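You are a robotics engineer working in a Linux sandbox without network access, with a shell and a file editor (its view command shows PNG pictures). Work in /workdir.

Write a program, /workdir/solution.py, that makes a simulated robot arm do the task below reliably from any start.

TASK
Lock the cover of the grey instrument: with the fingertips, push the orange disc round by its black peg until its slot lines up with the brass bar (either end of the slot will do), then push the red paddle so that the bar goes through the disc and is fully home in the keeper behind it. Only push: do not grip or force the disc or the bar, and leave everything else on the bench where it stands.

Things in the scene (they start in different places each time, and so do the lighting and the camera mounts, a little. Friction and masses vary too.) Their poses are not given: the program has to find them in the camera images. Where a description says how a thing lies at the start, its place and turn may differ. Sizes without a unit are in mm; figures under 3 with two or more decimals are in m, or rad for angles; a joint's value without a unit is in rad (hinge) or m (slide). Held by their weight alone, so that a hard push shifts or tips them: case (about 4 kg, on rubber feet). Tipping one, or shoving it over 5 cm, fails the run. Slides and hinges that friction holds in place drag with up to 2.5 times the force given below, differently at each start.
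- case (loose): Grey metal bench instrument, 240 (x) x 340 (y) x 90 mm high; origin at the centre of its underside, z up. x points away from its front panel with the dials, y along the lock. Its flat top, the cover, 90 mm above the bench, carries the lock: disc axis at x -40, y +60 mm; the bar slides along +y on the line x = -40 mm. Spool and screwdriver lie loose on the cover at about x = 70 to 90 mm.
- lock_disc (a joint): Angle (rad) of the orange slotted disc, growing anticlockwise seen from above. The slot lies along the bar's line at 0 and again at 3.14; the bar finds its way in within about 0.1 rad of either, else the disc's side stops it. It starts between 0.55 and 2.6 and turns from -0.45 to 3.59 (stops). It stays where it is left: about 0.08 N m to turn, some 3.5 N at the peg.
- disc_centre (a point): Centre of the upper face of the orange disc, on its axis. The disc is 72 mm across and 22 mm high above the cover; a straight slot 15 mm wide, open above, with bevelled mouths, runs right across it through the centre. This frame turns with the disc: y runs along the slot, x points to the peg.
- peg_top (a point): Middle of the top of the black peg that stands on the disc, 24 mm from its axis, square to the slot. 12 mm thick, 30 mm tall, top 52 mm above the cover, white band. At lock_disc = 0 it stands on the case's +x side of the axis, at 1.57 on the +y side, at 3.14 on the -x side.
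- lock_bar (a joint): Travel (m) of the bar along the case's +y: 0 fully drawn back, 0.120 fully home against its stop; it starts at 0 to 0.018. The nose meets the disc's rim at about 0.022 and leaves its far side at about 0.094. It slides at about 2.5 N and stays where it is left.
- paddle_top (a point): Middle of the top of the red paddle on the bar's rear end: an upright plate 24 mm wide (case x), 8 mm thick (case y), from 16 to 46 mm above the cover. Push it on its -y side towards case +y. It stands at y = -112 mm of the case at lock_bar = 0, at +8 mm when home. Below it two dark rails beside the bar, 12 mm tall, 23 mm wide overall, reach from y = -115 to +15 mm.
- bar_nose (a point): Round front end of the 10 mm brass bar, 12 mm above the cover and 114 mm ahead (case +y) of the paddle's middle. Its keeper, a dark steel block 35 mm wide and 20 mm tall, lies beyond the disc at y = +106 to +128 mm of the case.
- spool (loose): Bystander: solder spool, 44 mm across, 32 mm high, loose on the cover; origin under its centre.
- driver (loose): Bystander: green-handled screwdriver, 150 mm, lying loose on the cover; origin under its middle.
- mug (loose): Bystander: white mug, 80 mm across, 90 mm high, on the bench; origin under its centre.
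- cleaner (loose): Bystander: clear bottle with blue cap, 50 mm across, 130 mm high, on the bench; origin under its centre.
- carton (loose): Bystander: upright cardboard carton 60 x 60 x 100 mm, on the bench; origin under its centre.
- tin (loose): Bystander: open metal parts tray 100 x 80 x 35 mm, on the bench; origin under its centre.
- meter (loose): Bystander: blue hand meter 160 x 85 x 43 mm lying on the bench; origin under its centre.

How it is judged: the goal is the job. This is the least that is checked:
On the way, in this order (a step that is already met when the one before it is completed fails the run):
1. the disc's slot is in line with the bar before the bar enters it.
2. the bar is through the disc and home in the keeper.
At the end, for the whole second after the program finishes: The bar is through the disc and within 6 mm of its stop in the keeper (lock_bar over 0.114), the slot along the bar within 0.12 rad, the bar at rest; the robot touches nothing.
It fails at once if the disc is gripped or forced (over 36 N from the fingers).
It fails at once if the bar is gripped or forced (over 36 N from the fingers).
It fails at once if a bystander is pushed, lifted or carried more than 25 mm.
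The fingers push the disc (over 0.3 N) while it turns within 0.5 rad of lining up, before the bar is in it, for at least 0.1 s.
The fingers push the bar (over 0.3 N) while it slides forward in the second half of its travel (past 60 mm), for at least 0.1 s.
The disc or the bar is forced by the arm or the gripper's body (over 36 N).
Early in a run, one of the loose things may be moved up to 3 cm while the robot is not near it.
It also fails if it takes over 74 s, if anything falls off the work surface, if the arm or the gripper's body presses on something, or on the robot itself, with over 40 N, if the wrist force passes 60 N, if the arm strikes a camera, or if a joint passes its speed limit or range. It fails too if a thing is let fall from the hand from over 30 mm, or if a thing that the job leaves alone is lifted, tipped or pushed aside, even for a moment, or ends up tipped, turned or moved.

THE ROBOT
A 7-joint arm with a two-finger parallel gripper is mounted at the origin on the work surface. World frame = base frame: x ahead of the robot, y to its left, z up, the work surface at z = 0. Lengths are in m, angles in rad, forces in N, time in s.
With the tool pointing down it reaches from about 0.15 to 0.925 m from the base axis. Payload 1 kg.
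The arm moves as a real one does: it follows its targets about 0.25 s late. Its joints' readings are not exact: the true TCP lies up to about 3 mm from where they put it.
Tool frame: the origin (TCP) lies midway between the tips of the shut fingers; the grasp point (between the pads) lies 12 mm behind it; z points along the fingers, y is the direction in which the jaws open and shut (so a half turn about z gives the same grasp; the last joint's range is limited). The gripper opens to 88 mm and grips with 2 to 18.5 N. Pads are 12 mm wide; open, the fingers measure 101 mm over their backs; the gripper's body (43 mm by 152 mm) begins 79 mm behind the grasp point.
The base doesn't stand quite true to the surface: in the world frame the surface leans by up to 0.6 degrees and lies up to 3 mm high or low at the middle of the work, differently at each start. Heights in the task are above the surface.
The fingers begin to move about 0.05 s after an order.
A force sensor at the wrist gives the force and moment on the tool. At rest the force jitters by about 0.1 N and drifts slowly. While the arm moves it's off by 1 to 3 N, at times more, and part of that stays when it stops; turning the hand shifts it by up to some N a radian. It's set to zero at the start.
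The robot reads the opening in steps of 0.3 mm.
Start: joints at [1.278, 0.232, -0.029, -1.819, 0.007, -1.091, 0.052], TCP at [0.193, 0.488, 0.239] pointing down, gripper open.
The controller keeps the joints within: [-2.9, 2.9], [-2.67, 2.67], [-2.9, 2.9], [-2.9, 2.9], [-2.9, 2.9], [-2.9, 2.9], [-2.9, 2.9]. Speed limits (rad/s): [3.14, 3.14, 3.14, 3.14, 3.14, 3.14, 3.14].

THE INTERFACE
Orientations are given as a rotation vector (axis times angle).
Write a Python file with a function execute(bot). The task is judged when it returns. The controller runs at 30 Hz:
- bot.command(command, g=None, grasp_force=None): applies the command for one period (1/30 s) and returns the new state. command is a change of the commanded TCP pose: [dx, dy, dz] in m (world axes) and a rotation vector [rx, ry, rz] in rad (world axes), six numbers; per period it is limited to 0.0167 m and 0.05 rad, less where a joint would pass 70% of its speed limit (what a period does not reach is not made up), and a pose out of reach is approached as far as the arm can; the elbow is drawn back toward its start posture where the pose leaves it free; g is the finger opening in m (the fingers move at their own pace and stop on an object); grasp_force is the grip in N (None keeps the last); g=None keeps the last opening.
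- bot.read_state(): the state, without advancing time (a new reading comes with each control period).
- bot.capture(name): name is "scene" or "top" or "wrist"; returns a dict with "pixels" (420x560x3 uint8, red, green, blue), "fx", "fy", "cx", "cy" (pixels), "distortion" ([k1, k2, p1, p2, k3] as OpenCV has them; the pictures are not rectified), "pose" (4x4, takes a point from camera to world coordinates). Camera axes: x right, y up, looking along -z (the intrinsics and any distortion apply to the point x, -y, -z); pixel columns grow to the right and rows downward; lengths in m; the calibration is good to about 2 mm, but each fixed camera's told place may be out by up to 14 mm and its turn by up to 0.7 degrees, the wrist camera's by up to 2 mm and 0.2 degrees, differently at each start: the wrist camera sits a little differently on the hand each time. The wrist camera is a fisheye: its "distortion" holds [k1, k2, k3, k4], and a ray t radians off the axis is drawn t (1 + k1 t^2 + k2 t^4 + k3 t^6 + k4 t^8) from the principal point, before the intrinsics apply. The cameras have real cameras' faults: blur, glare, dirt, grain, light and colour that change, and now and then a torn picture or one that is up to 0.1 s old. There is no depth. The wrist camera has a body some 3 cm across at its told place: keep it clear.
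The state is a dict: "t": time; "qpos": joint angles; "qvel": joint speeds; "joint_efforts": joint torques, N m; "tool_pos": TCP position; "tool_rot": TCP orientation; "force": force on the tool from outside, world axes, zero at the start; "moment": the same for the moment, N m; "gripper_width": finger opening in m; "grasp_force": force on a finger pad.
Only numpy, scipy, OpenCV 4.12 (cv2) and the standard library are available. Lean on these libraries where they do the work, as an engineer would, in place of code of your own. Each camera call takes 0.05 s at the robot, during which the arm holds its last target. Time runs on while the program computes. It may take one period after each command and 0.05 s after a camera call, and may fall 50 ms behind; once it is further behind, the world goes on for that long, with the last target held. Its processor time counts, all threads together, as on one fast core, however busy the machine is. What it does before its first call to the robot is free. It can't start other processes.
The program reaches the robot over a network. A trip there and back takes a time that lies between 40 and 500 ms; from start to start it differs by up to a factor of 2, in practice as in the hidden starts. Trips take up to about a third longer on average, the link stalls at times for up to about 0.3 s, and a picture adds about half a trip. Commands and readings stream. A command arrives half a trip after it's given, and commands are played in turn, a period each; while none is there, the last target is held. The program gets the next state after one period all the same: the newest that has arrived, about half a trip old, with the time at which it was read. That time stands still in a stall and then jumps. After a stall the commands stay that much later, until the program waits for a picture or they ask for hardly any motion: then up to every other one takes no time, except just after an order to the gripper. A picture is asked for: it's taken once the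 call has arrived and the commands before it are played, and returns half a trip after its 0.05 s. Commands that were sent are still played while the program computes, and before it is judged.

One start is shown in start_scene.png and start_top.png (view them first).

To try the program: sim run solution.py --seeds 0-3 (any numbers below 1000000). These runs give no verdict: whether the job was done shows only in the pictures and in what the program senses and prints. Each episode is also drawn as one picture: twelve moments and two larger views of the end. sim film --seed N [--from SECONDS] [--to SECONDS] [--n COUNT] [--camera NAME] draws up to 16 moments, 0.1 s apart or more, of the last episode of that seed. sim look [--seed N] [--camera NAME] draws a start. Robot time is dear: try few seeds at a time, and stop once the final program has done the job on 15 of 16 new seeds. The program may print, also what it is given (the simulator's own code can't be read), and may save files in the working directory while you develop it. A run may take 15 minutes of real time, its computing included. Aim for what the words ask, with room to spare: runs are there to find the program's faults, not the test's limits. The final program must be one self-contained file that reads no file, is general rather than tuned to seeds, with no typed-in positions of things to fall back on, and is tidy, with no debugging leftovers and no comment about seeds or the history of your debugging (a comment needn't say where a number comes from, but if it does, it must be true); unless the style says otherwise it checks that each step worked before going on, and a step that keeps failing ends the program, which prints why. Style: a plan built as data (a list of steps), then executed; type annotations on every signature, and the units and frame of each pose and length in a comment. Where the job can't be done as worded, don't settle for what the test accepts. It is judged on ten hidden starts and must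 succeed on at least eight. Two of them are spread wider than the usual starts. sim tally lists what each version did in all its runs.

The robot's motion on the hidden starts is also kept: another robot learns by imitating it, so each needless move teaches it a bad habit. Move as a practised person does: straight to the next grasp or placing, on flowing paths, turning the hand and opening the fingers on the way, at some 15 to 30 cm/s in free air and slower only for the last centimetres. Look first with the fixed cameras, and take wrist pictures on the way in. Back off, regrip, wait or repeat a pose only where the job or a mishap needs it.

View /workdir/start_scene.png

View /workdir/start_top.png

```bash
cd /workdir; ls -la; sim --help; sim run --help; sim look --help; sim film --help; python3 -c "import cv2,scipy,numpy;print(cv2.__version__,scipy.__version__,numpy.__version__)"; nproc
```

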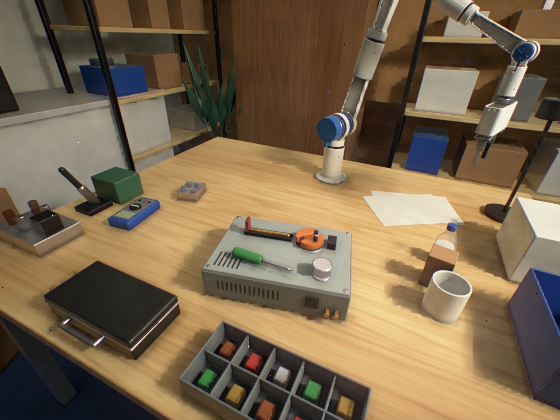

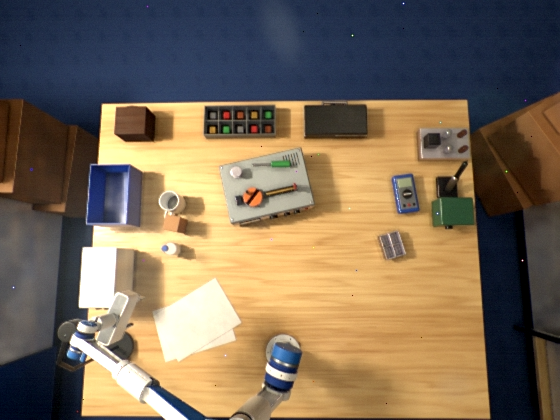

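```text
total 640
drwxr-xr-x  3 agent agent   4096 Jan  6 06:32 .
drwxr-xr-x 23 root  root    4096 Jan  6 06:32 ..
drwxr-xr-x  2 agent agent   4096 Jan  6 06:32 pics
-rw-r--r--  1 agent agent 312490 Jan  1  1970 start_scene.png
-rw-r--r--  1 agent agent 326807 Jan  1  1970 start_top.png
usage: sim [-h] {run,look,film,tally} ...

positional arguments:
  {run,look,film,tally}

options:
  -h, --help            show this help message and exit
usage: sim run [-h] [--seeds SEEDS] [--film] program

positional arguments:
  program

options:
  -h, --help     show this help message and exit
  --seeds SEEDS
  --film
usage: sim look [-h] [--seed SEED] [--camera CAMERA]

options:
  -h, --help       show this help message and exit
  --seed SEED
  --camera CAMERA
usage: sim film [-h] [--seed SEED] [--from START] [--to STOP] [--n N]
                [--camera CAMERA]

options:
  -h, --help       show this help message and exit
  --seed SEED
  --from START
  --to STOP
  --n N
  --camera CAMERA
4.12.0 1.16.1 2.3.5
4
```

```bash
cd /workdir; for s in 0 1 2 3 4 5; do sim look --seed $s --camera top; done; sim look --seed 0 --camera wrist; sim look --seed 1; ls pics; sim tally
```

```text
picture: /workdir/pics/look_1.png
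picture: /workdir/pics/look_2.png
picture: /workdir/pics/look_3.png
picture: /workdir/pics/look_4.png
picture: /workdir/pics/look_5.png
picture: /workdir/pics/look_6.png
picture: /workdir/pics/look_7.png
picture: /workdir/pics/look_8.png
look_1.png
look_2.png
look_3.png
look_4.png
look_5.png
look_6.png
look_7.png
look_8.png
no runs yet
```

```bash
cd /workdir; python3 -c "
import cv2,numpy as np
ims=[cv2.imread(f'pics/look_{i}.png') for i in range(1,9)]
print([i.shape for i in ims])
ims=[cv2.resize(i,(560,420)) for i in ims]+[np.zeros((420,560,3),np.uint8)]
cv2.imwrite('m.png',np.vstack([np.hstack(ims[i:i+3]) for i in (0,3,6)]))"
```

View /workdir/m.png

```text
[(420, 560, 3), (420, 560, 3), (420, 560, 3), (420, 560, 3), (420, 560, 3), (420, 560, 3), (420, 560, 3), (420, 560, 3)]
```

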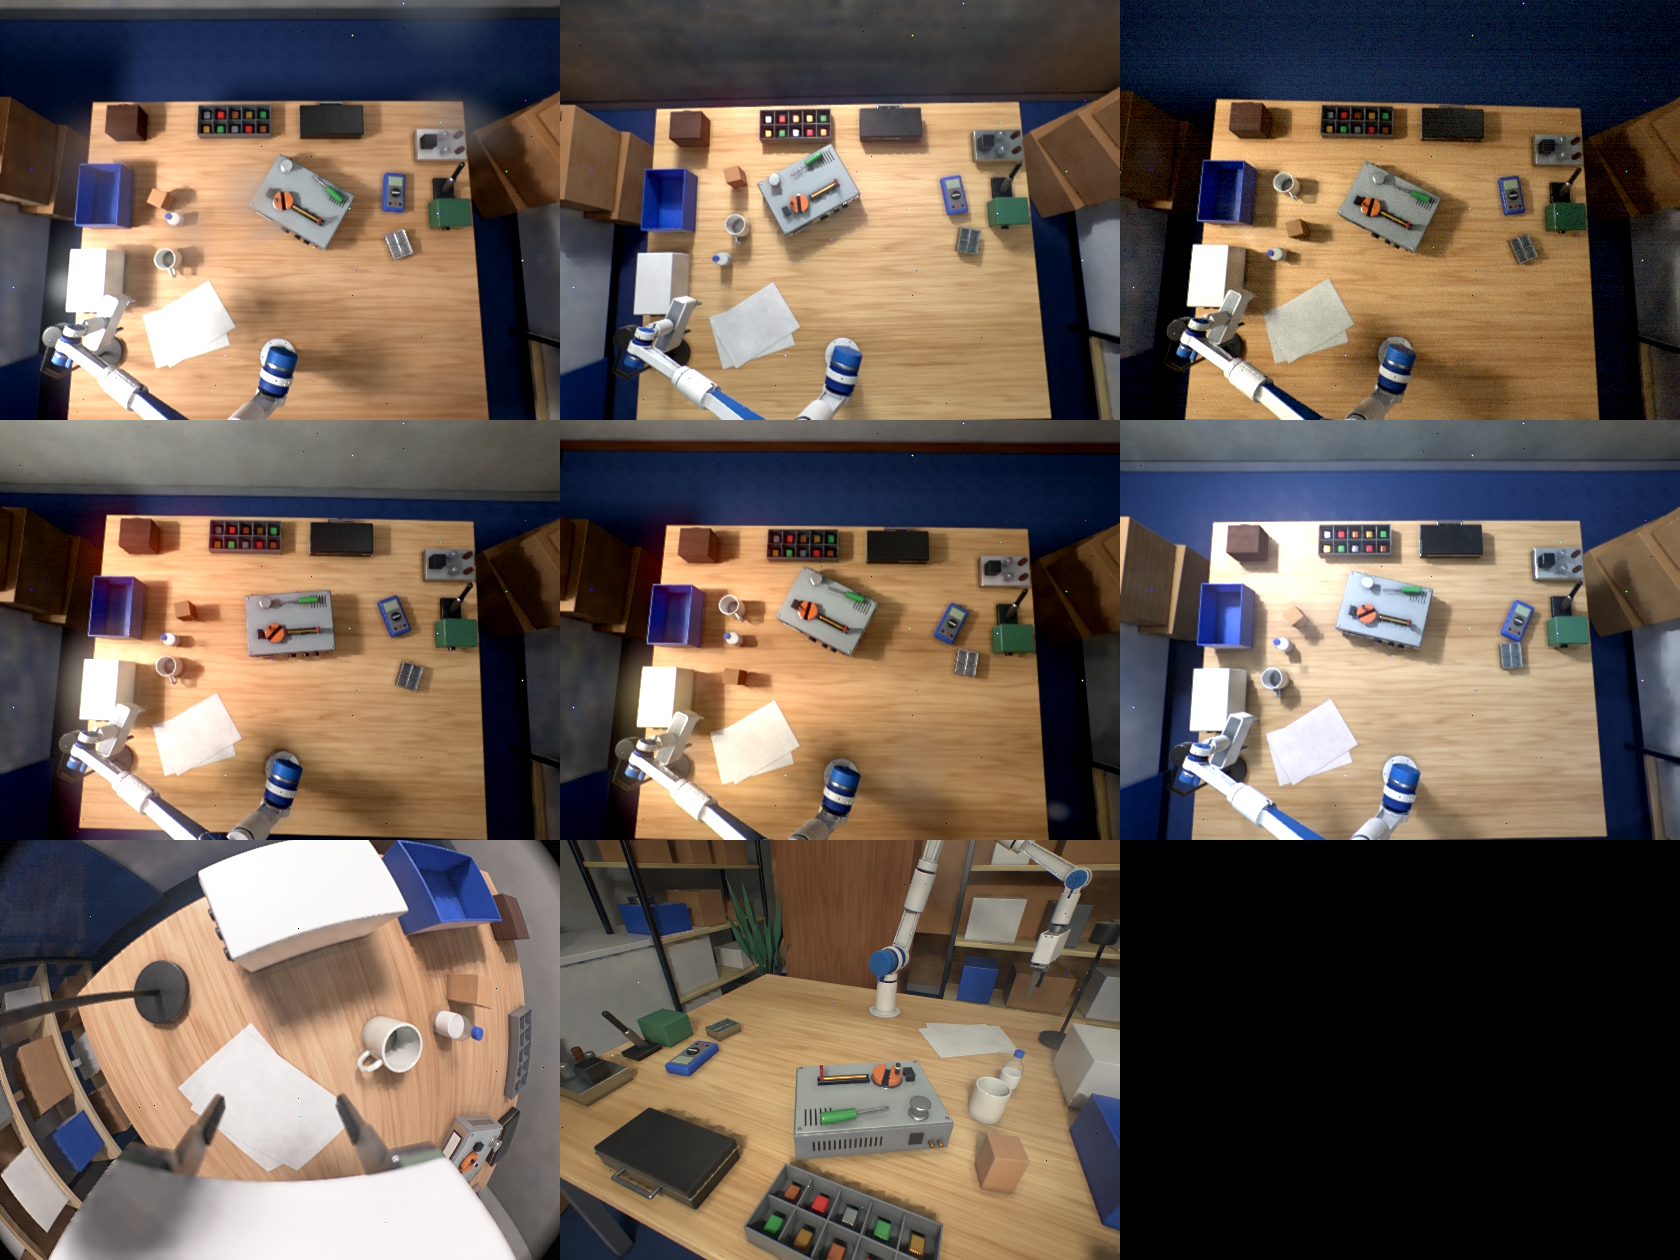

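```bash
cd /workdir; mkdir -p data; cat > probe.py <<'E'
import numpy as np, pickle, time, os
from scipy.spatial.transform import Rotation as R
def execute(bot):
    log=[];pics=[]
    s=bot.read_state(); print({k:np.round(v,4) for k,v in s.items()})
    def cap(n):
        t0=bot.read_state()['t']
        c=bot.capture(n); st=bot.read_state(); pics.append((n,c,st)); print(n,t0,st['t'])
        return c
    for n in('top','scene','wrist'):
        c=cap(n); print({k:np.round(v,4) for k,v in c.items() if k!='pixels'})
    p=np.array(s['tool_pos']); r=R.from_rotvec(s['tool_rot'])
    print(r.as_matrix())
    def go(q,rr,T,g=0.0,hold=20):
        nonlocal p,r
        n=int(T*30); dr=(rr*r.inv()).as_rotvec(); d=np.array(q)-p; last=0
        for i in range(1,n+1+hold):
            u=min(i/n,1); u=u*u*(3-2*u)
            st=bot.command(list(d*(u-last))+list(dr*(u-last)),g=g); log.append((p+d*u,st)); last=u
        p=np.array(q,float); r=rr
    r0=R.from_euler('z',-1.2)*r
    go([0.42,0.05,0.25],r0,2.5); cap('wrist'); cap('top'); cap('scene')
    go([0.47,0.05,0.19],r0,1); cap('wrist'); 
    go([0.50,0.0,0.165],r0,1); cap('wrist')
    go([0.50,0.05,0.165],R.from_euler('z',-0.8)*r0,1.5); cap('wrist'); cap('scene')
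    go([0.50,0.05,0.165],R.from_euler('z',0.8)*r0,2); cap('wrist'); cap('scene')
    k=len(os.listdir('data'))
    pickle.dump((log,pics),open(f'data/probe{k}.pkl','wb'))
E
sim run probe.py --seeds 0-0; sim run probe.py --seeds 2-2; ls data pics
```

```text
seed 0: ran (15.19 s)
  peaks (forces smoothed over 0.04 s; joint_speed as a share of its limit): {'wrist_N': 0.26, 'joint_speed': 0.35}
  printed:
    {'t': np.float64(0.0), 'qpos': array([ 1.2775,  0.2322, -0.0286, -1.8203,  0.0076, -1.0907,  0.0521]), 'qvel': array([-0.0026, -0.001 , -0.0019, -0.0003,  0.0009,  0.0044,  0.0006]), 'joint_efforts': array([ -0.0769, -11.0602,  -0.3615,   5.8001,  -0.2265,   0.0184,
             0.0636]), 'tool_pos': array([0.193 , 0.4878, 0.2378]), 'tool_rot': array([ 2.5975e+00,  1.7657e+00, -2.0000e-03]), 'force': array([0., 0., 0.]), 'moment': array([-0.0036, -0.0024, -0.0055]), 'grasp_force': np.float64(0.0), 'gripper_width': np.float64(0.0882)}
    top 0.0 0.1583
    {'fx': np.float64(343.1138), 'fy': np.float64(342.6762), 'cx': np.float64(284.5138), 'cy': np.float64(216.3688), 'distortion': array([-0.0497,  0.0605,  0.0004,  0.0007, -0.0203]), 'pose': array([[-0.013 ,  0.9907, -0.1355,  0.3649],
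           [-0.9999, -0.0135, -0.0029, -0.0304],
           [-0.0047,  0.1355,  0.9908,  1.3877],
           [ 0.    ,  0.    ,  0.    ,  1.    ]])}
    scene 0.1583 0.3917
    {'fx': np.float64(287.7), 'fy': np.float64(287.7), 'cx': np.float64(279.5), 'cy': np.float64(209.5), 'distortion': array([-0.0076,  0.0103,  0.    ,  0.    ,  0.    ]), 'pose': array([[-0.4177, -0.5001,  0.7586,  1.1708],
           [ 0.9084, -0.2474,  0.3372,  0.277 ],
           [ 0.019 ,  0.8299,  0.5576,  0.5859],
           [ 0.    ,  0.    ,  0.    ,  1.    ]])}
    wrist 0.3917 0.5833
    {'fx': np.float64(215.852), 'fy': np.float64(215.845), 'cx': np.float64(279.1535), 'cy': np.float64(218.145), 'distortion': array([-0.0226,  0.0027, -0.0017, -0.    ]), 'pose': array([[ 0.93  ,  0.3504,  0.1106,  0.2225],
           [-0.3675,  0.888 ,  0.2765,  0.5636],
           [-0.0013, -0.2978,  0.9546,  0.3837],
           [ 0.    ,  0.    ,  0.    ,  1.    ]])}
    [[ 3.67922054e-01  9.29856440e-01 -6.02684704e-04]
     [ 9.29855468e-01 -3.67922542e-01 -1.34599796e-03]
     [-1.47332616e-03 -6.51873345e-05 -9.99998913e-01]]
    wrist 3.75 4.0
    top 4.0 4.1917
    scene 4.1917 4.4
    wrist 6.075 6.275
    wrist 7.9417 8.175
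    wrist 10.325 10.5667
    scene 10.5667 10.775
    wrist 13.45 13.65
    scene 13.65 13.8417
seed 0 drawn, picture: /workdir/pics/film_1_0.png
1 run
seed 2: ran (14.94 s)
  peaks (forces smoothed over 0.04 s; joint_speed as a share of its limit): {'wrist_N': 0.26, 'joint_speed': 0.35}
  printed:
    {'t': np.float64(0.0), 'qpos': array([ 1.2775,  0.2322, -0.0286, -1.8203,  0.0076, -1.0907,  0.0521]), 'qvel': array([ 0.0018,  0.0009,  0.0013, -0.002 ,  0.0011,  0.0006,  0.0004]), 'joint_efforts': array([ -0.0591, -11.0879,  -0.425 ,   5.7921,  -0.2062,   0.0206,
            -0.0111]), 'tool_pos': array([0.193 , 0.4878, 0.2378]), 'tool_rot': array([ 2.5975e+00,  1.7657e+00, -2.0000e-03]), 'force': array([0., 0., 0.]), 'moment': array([ 0.0014,  0.0071, -0.0039]), 'grasp_force': np.float64(0.0), 'gripper_width': np.float64(0.0882)}
    top 0.0 0.225
    {'fx': np.float64(343.1138), 'fy': np.float64(342.6762), 'cx': np.float64(284.5138), 'cy': np.float64(216.3688), 'distortion': array([-0.0497,  0.0605,  0.0004,  0.0007, -0.0203]), 'pose': array([[ 0.0132,  0.9892, -0.1457,  0.3532],
           [-0.9998,  0.0152,  0.0131, -0.0058],
           [ 0.0152,  0.1455,  0.9892,  1.4132],
           [ 0.    ,  0.    ,  0.    ,  1.    ]])}
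    scene 0.225 0.3833
    {'fx': np.float64(287.7), 'fy': np.float64(287.7), 'cx': np.float64(279.5), 'cy': np.float64(209.5), 'distortion': array([-0.0076,  0.0103,  0.    ,  0.    ,  0.    ]), 'pose': array([[-0.4245, -0.5009,  0.7542,  1.1864],
           [ 0.9054, -0.2265,  0.3592,  0.2889],
           [-0.0091,  0.8354,  0.5496,  0.5622],
           [ 0.    ,  0.    ,  0.    ,  1.    ]])}
    wrist 0.3833 0.575
    {'fx': np.float64(215.852), 'fy': np.float64(215.845), 'cx': np.float64(279.1535), 'cy': np.float64(218.145), 'distortion': array([-0.0226,  0.0027, -0.0017, -0.    ]), 'pose': array([[ 0.93  ,  0.3504,  0.1106,  0.2225],
           [-0.3675,  0.888 ,  0.2765,  0.5636],
           [-0.0013, -0.2978,  0.9546,  0.3837],
           [ 0.    ,  0.    ,  0.    ,  1.    ]])}
    [[ 3.67915628e-01  9.29858987e-01 -5.96347356e-04]
     [ 9.29858024e-01 -3.67916106e-01 -1.33974159e-03]
     [-1.46517656e-03 -6.16065046e-05 -9.99998925e-01]]
    wrist 3.7333 3.925
    top 3.925 4.1083
    scene 4.1083 4.2667
    wrist 5.9333 6.125
    wrist 7.7833 7.975
    wrist 10.1417 10.3917
    scene 10.3917 10.5667
    wrist 13.225 13.425
    scene 13.425 13.6
seed 2 drawn, picture: /workdir/pics/film_2_2.png
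1 run
data:
probe0.pkl
probe1.pkl

pics:
film_1_0.png
film_2_2.png
look_1.png
look_2.png
look_3.png
look_4.png
look_5.png
look_6.png
look_7.png
look_8.png
```

```bash
cd /workdir; cat > show.py <<'E'
import pickle,cv2,numpy as np,sys
from scipy.spatial.transform import Rotation as R
np.set_printoptions(precision=4,suppress=True,linewidth=150)
ims=[]
for k in (0,1):
    log,pics=pickle.load(open(f'data/probe{k}.pkl','rb'))
    for n,c,st in pics[3:]:
        if n=='wrist':
            ims.append(c['pixels'][...,::-1])
            T=np.eye(4);T[:3,:3]=R.from_rotvec(st['tool_rot']).as_matrix();T[:3,3]=st['tool_pos']
            print(st['tool_pos'],st['qpos'],st['force'],st['gripper_width']);print((np.linalg.inv(T)@c['pose'])[:3])
        if k==0 and n=='scene': sc=c['pixels'][...,::-1]
    if k==0:
        for p,st in log[:100:4]: print(p,st['t'],st['tool_pos'],st['force'],st['gripper_width'])
ims+= [sc,sc*0]
cv2.imwrite('m.png',np.vstack([np.hstack(ims[i:i+3]) for i in (0,3,6,9)]))
E
python3 show.py
```

View /workdir/m.png

View /workdir/pics/film_1_0.png

```text
[0.4207 0.0506 0.2509] [ 0.5423  0.082  -0.3615 -1.977   0.0326 -1.0876  0.1724] [ 0.276  -0.5912 -0.2678] 0.00051
[[ 0.0007  0.9551  0.2961  0.0815]
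 [ 1.     -0.001   0.0009 -0.0006]
 [ 0.0011  0.2961 -0.9551 -0.1461]]
[0.4706 0.0505 0.1904] [ 0.3669  0.2239 -0.2218 -1.9648  0.0594 -0.9597  0.122 ] [ 0.8922 -0.8264 -0.1528] 0.00051
[[ 0.0006  0.9552  0.2958  0.0814]
 [ 1.     -0.0009  0.0011 -0.0004]
 [ 0.0014  0.2958 -0.9552 -0.1463]]
[0.5009 0.0005 0.1655] [ 0.1919  0.2903 -0.1529 -1.9388  0.0548 -0.9165  0.0174] [ 1.1003 -0.4207 -0.0386] 0.00051
[[ 0.0007  0.9551  0.2962  0.0812]
 [ 1.     -0.001   0.001  -0.0005]
 [ 0.0013  0.2962 -0.9551 -0.1462]]
[0.5009 0.0506 0.1654] [ 0.3033  0.2976 -0.168  -1.9306  0.0614 -0.9186  0.9107] [ 0.5812 -1.9636 -0.0478] 0.00051
[[ 0.0009  0.9551  0.2964  0.081 ]
 [ 1.     -0.0012  0.0009 -0.0004]
 [ 0.0013  0.2964 -0.9551 -0.146 ]]
[0.5    0.0504 0.1659] [ 0.1082  0.2594  0.0637 -1.9673 -0.0207 -0.9153 -0.6115] [ 0.0175 -0.0458 -0.1675] 0.00051
[[ 0.0001  0.9551  0.2964  0.081 ]
 [ 1.     -0.0005  0.0011 -0.0004]
 [ 0.0012  0.2964 -0.9551 -0.1461]]
[0.1931 0.4876 0.2378] 0.625 [0.193  0.4878 0.2378] [-0.1069  0.01   -0.0584] 0.08823
[0.1958 0.4822 0.2379] 0.7167 [0.193  0.4878 0.2378] [0.0043 0.0544 0.0657] 0.08823
[0.202  0.4704 0.2383] 0.8833 [0.193  0.4878 0.2378] [-0.0876 -0.0068  0.0292] 0.06783
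[0.2111 0.4529 0.2388] 1.0167 [0.1935 0.4862 0.238 ] [ 0.2134  0.2608 -0.2598] 0.04335
[0.2227 0.4305 0.2394] 1.15 [0.1976 0.4788 0.2384] [ 0.1963  0.3441 -0.2557] 0.01836
[0.2364 0.4041 0.2401] 1.2833 [0.2048 0.4658 0.239 ] [-0.8973  0.3569  0.2691] 0.0015300000000000001
[0.2518 0.3743 0.2409] 1.425 [0.2152 0.4464 0.2398] [ 0.0696  0.1579 -1.217 ] 0.00051
[0.2685 0.3421 0.2418] 1.55 [0.2267 0.4251 0.2405] [-0.1575  0.8695  0.0368] 0.00051
[0.2861 0.3081 0.2428] 1.6833 [0.2408 0.3985 0.2414] [-0.3228  0.1575 -0.34  ] 0.00051
[0.3042 0.2733 0.2438] 1.8167 [0.2565 0.3689 0.2423] [ 0.0289  0.4266 -0.9103] 0.00051
[0.3223 0.2384 0.2447] 1.9417 [0.2723 0.3391 0.2431] [ 1.5908  0.0272 -0.4503] 0.00051
[0.3401 0.2041 0.2457] 2.0833 [0.2911 0.3035 0.2441] [ 0.1004 -0.1784 -0.1073] 0.00051
[0.3571 0.1714 0.2466] 2.2167 [0.3091 0.2693 0.245 ] [-0.8037 -0.9835  0.1525] 0.00051
[0.3729 0.1409 0.2475] 2.35 [0.3269 0.2349 0.2459] [ 0.7363 -0.2678 -0.6157] 0.00051
[0.387  0.1136 0.2482] 2.4917 [0.3453 0.1991 0.2468] [-0.3105 -0.3473 -0.7404] 0.00051
[0.3992 0.0901 0.2489] 2.6167 [0.3595 0.1683 0.2472] [ 0.5733 -0.6381 -0.3368] 0.00051
[0.409  0.0713 0.2494] 2.75 [0.3744 0.1386 0.2482] [ 1.2915  0.3672 -1.1042] 0.00051
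[0.4159 0.058  0.2498] 2.8833 [0.3877 0.1121 0.2489] [ 1.0346 -1.5657  0.1004] 0.00051
[0.4195 0.0509 0.25  ] 3.025 [0.3996 0.0882 0.2496] [ 0.8104 -1.7664  1.0656] 0.00051
[0.42 0.05 0.25] 3.1417 [0.4074 0.0725 0.25  ] [ 0.8253 -1.0943 -0.0059] 0.00051
[0.42 0.05 0.25] 3.2833 [0.4142 0.0586 0.2505] [ 1.0253 -1.1633 -0.0986] 0.00051
[0.42 0.05 0.25] 3.4167 [0.4178 0.0527 0.2507] [ 0.3957 -0.9438 -0.0091] 0.00051
[0.42 0.05 0.25] 3.55 [0.4192 0.0514 0.2506] [ 0.6494 -0.7804 -0.1819] 0.00051
[0.42 0.05 0.25] 3.6833 [0.4201 0.051  0.2503] [ 0.6305 -0.6351 -0.2158] 0.00051
[0.4206 0.05   0.2492] 4.475 [0.4202 0.0504 0.2507] [ 0.7734 -0.4253 -0.326 ] 0.00051
[0.4207 0.0506 0.2509] [ 0.5438  0.0823 -0.3631 -1.9767  0.0329 -1.0876  0.1722] [-0.2424 -0.1616  0.5424] 0.00051
[[ 0.0007  0.9552  0.2961  0.0814]
 [ 1.     -0.001   0.0009 -0.0006]
 [ 0.0012  0.2961 -0.9552 -0.1461]]
[0.4706 0.0505 0.1904] [ 0.3669  0.2239 -0.2218 -1.9648  0.0594 -0.9597  0.122 ] [-0.2147 -0.1908  0.1706] 0.00051
[[ 0.0006  0.9552  0.2958  0.0814]
 [ 1.     -0.0009  0.0011 -0.0005]
 [ 0.0014  0.2958 -0.9552 -0.1463]]
[0.501  0.0005 0.1655] [ 0.1926  0.2905 -0.1538 -1.9385  0.0551 -0.9165  0.0171] [-0.4507 -0.3761  0.0348] 0.00051
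[[ 0.0006  0.9551  0.2963  0.0811]
 [ 1.     -0.001   0.0011 -0.0004]
 [ 0.0013  0.2963 -0.9551 -0.1461]]
[0.501  0.0506 0.1655] [ 0.3035  0.2974 -0.1683 -1.9305  0.0615 -0.9186  0.9107] [-0.4739 -0.2188 -0.165 ] 0.00051
[[ 0.0007  0.955   0.2966  0.0811]
 [ 1.     -0.001   0.0006 -0.0004]
 [ 0.0009  0.2966 -0.955  -0.1458]]
[0.5    0.0504 0.1659] [ 0.1082  0.2594  0.0637 -1.9673 -0.0207 -0.9153 -0.6116] [-0.1508 -0.5217  0.0708] 0.00051
[[ 0.0001  0.9551  0.2964  0.081 ]
 [ 1.     -0.0005  0.0011 -0.0004]
 [ 0.0012  0.2964 -0.9551 -0.1461]]
```

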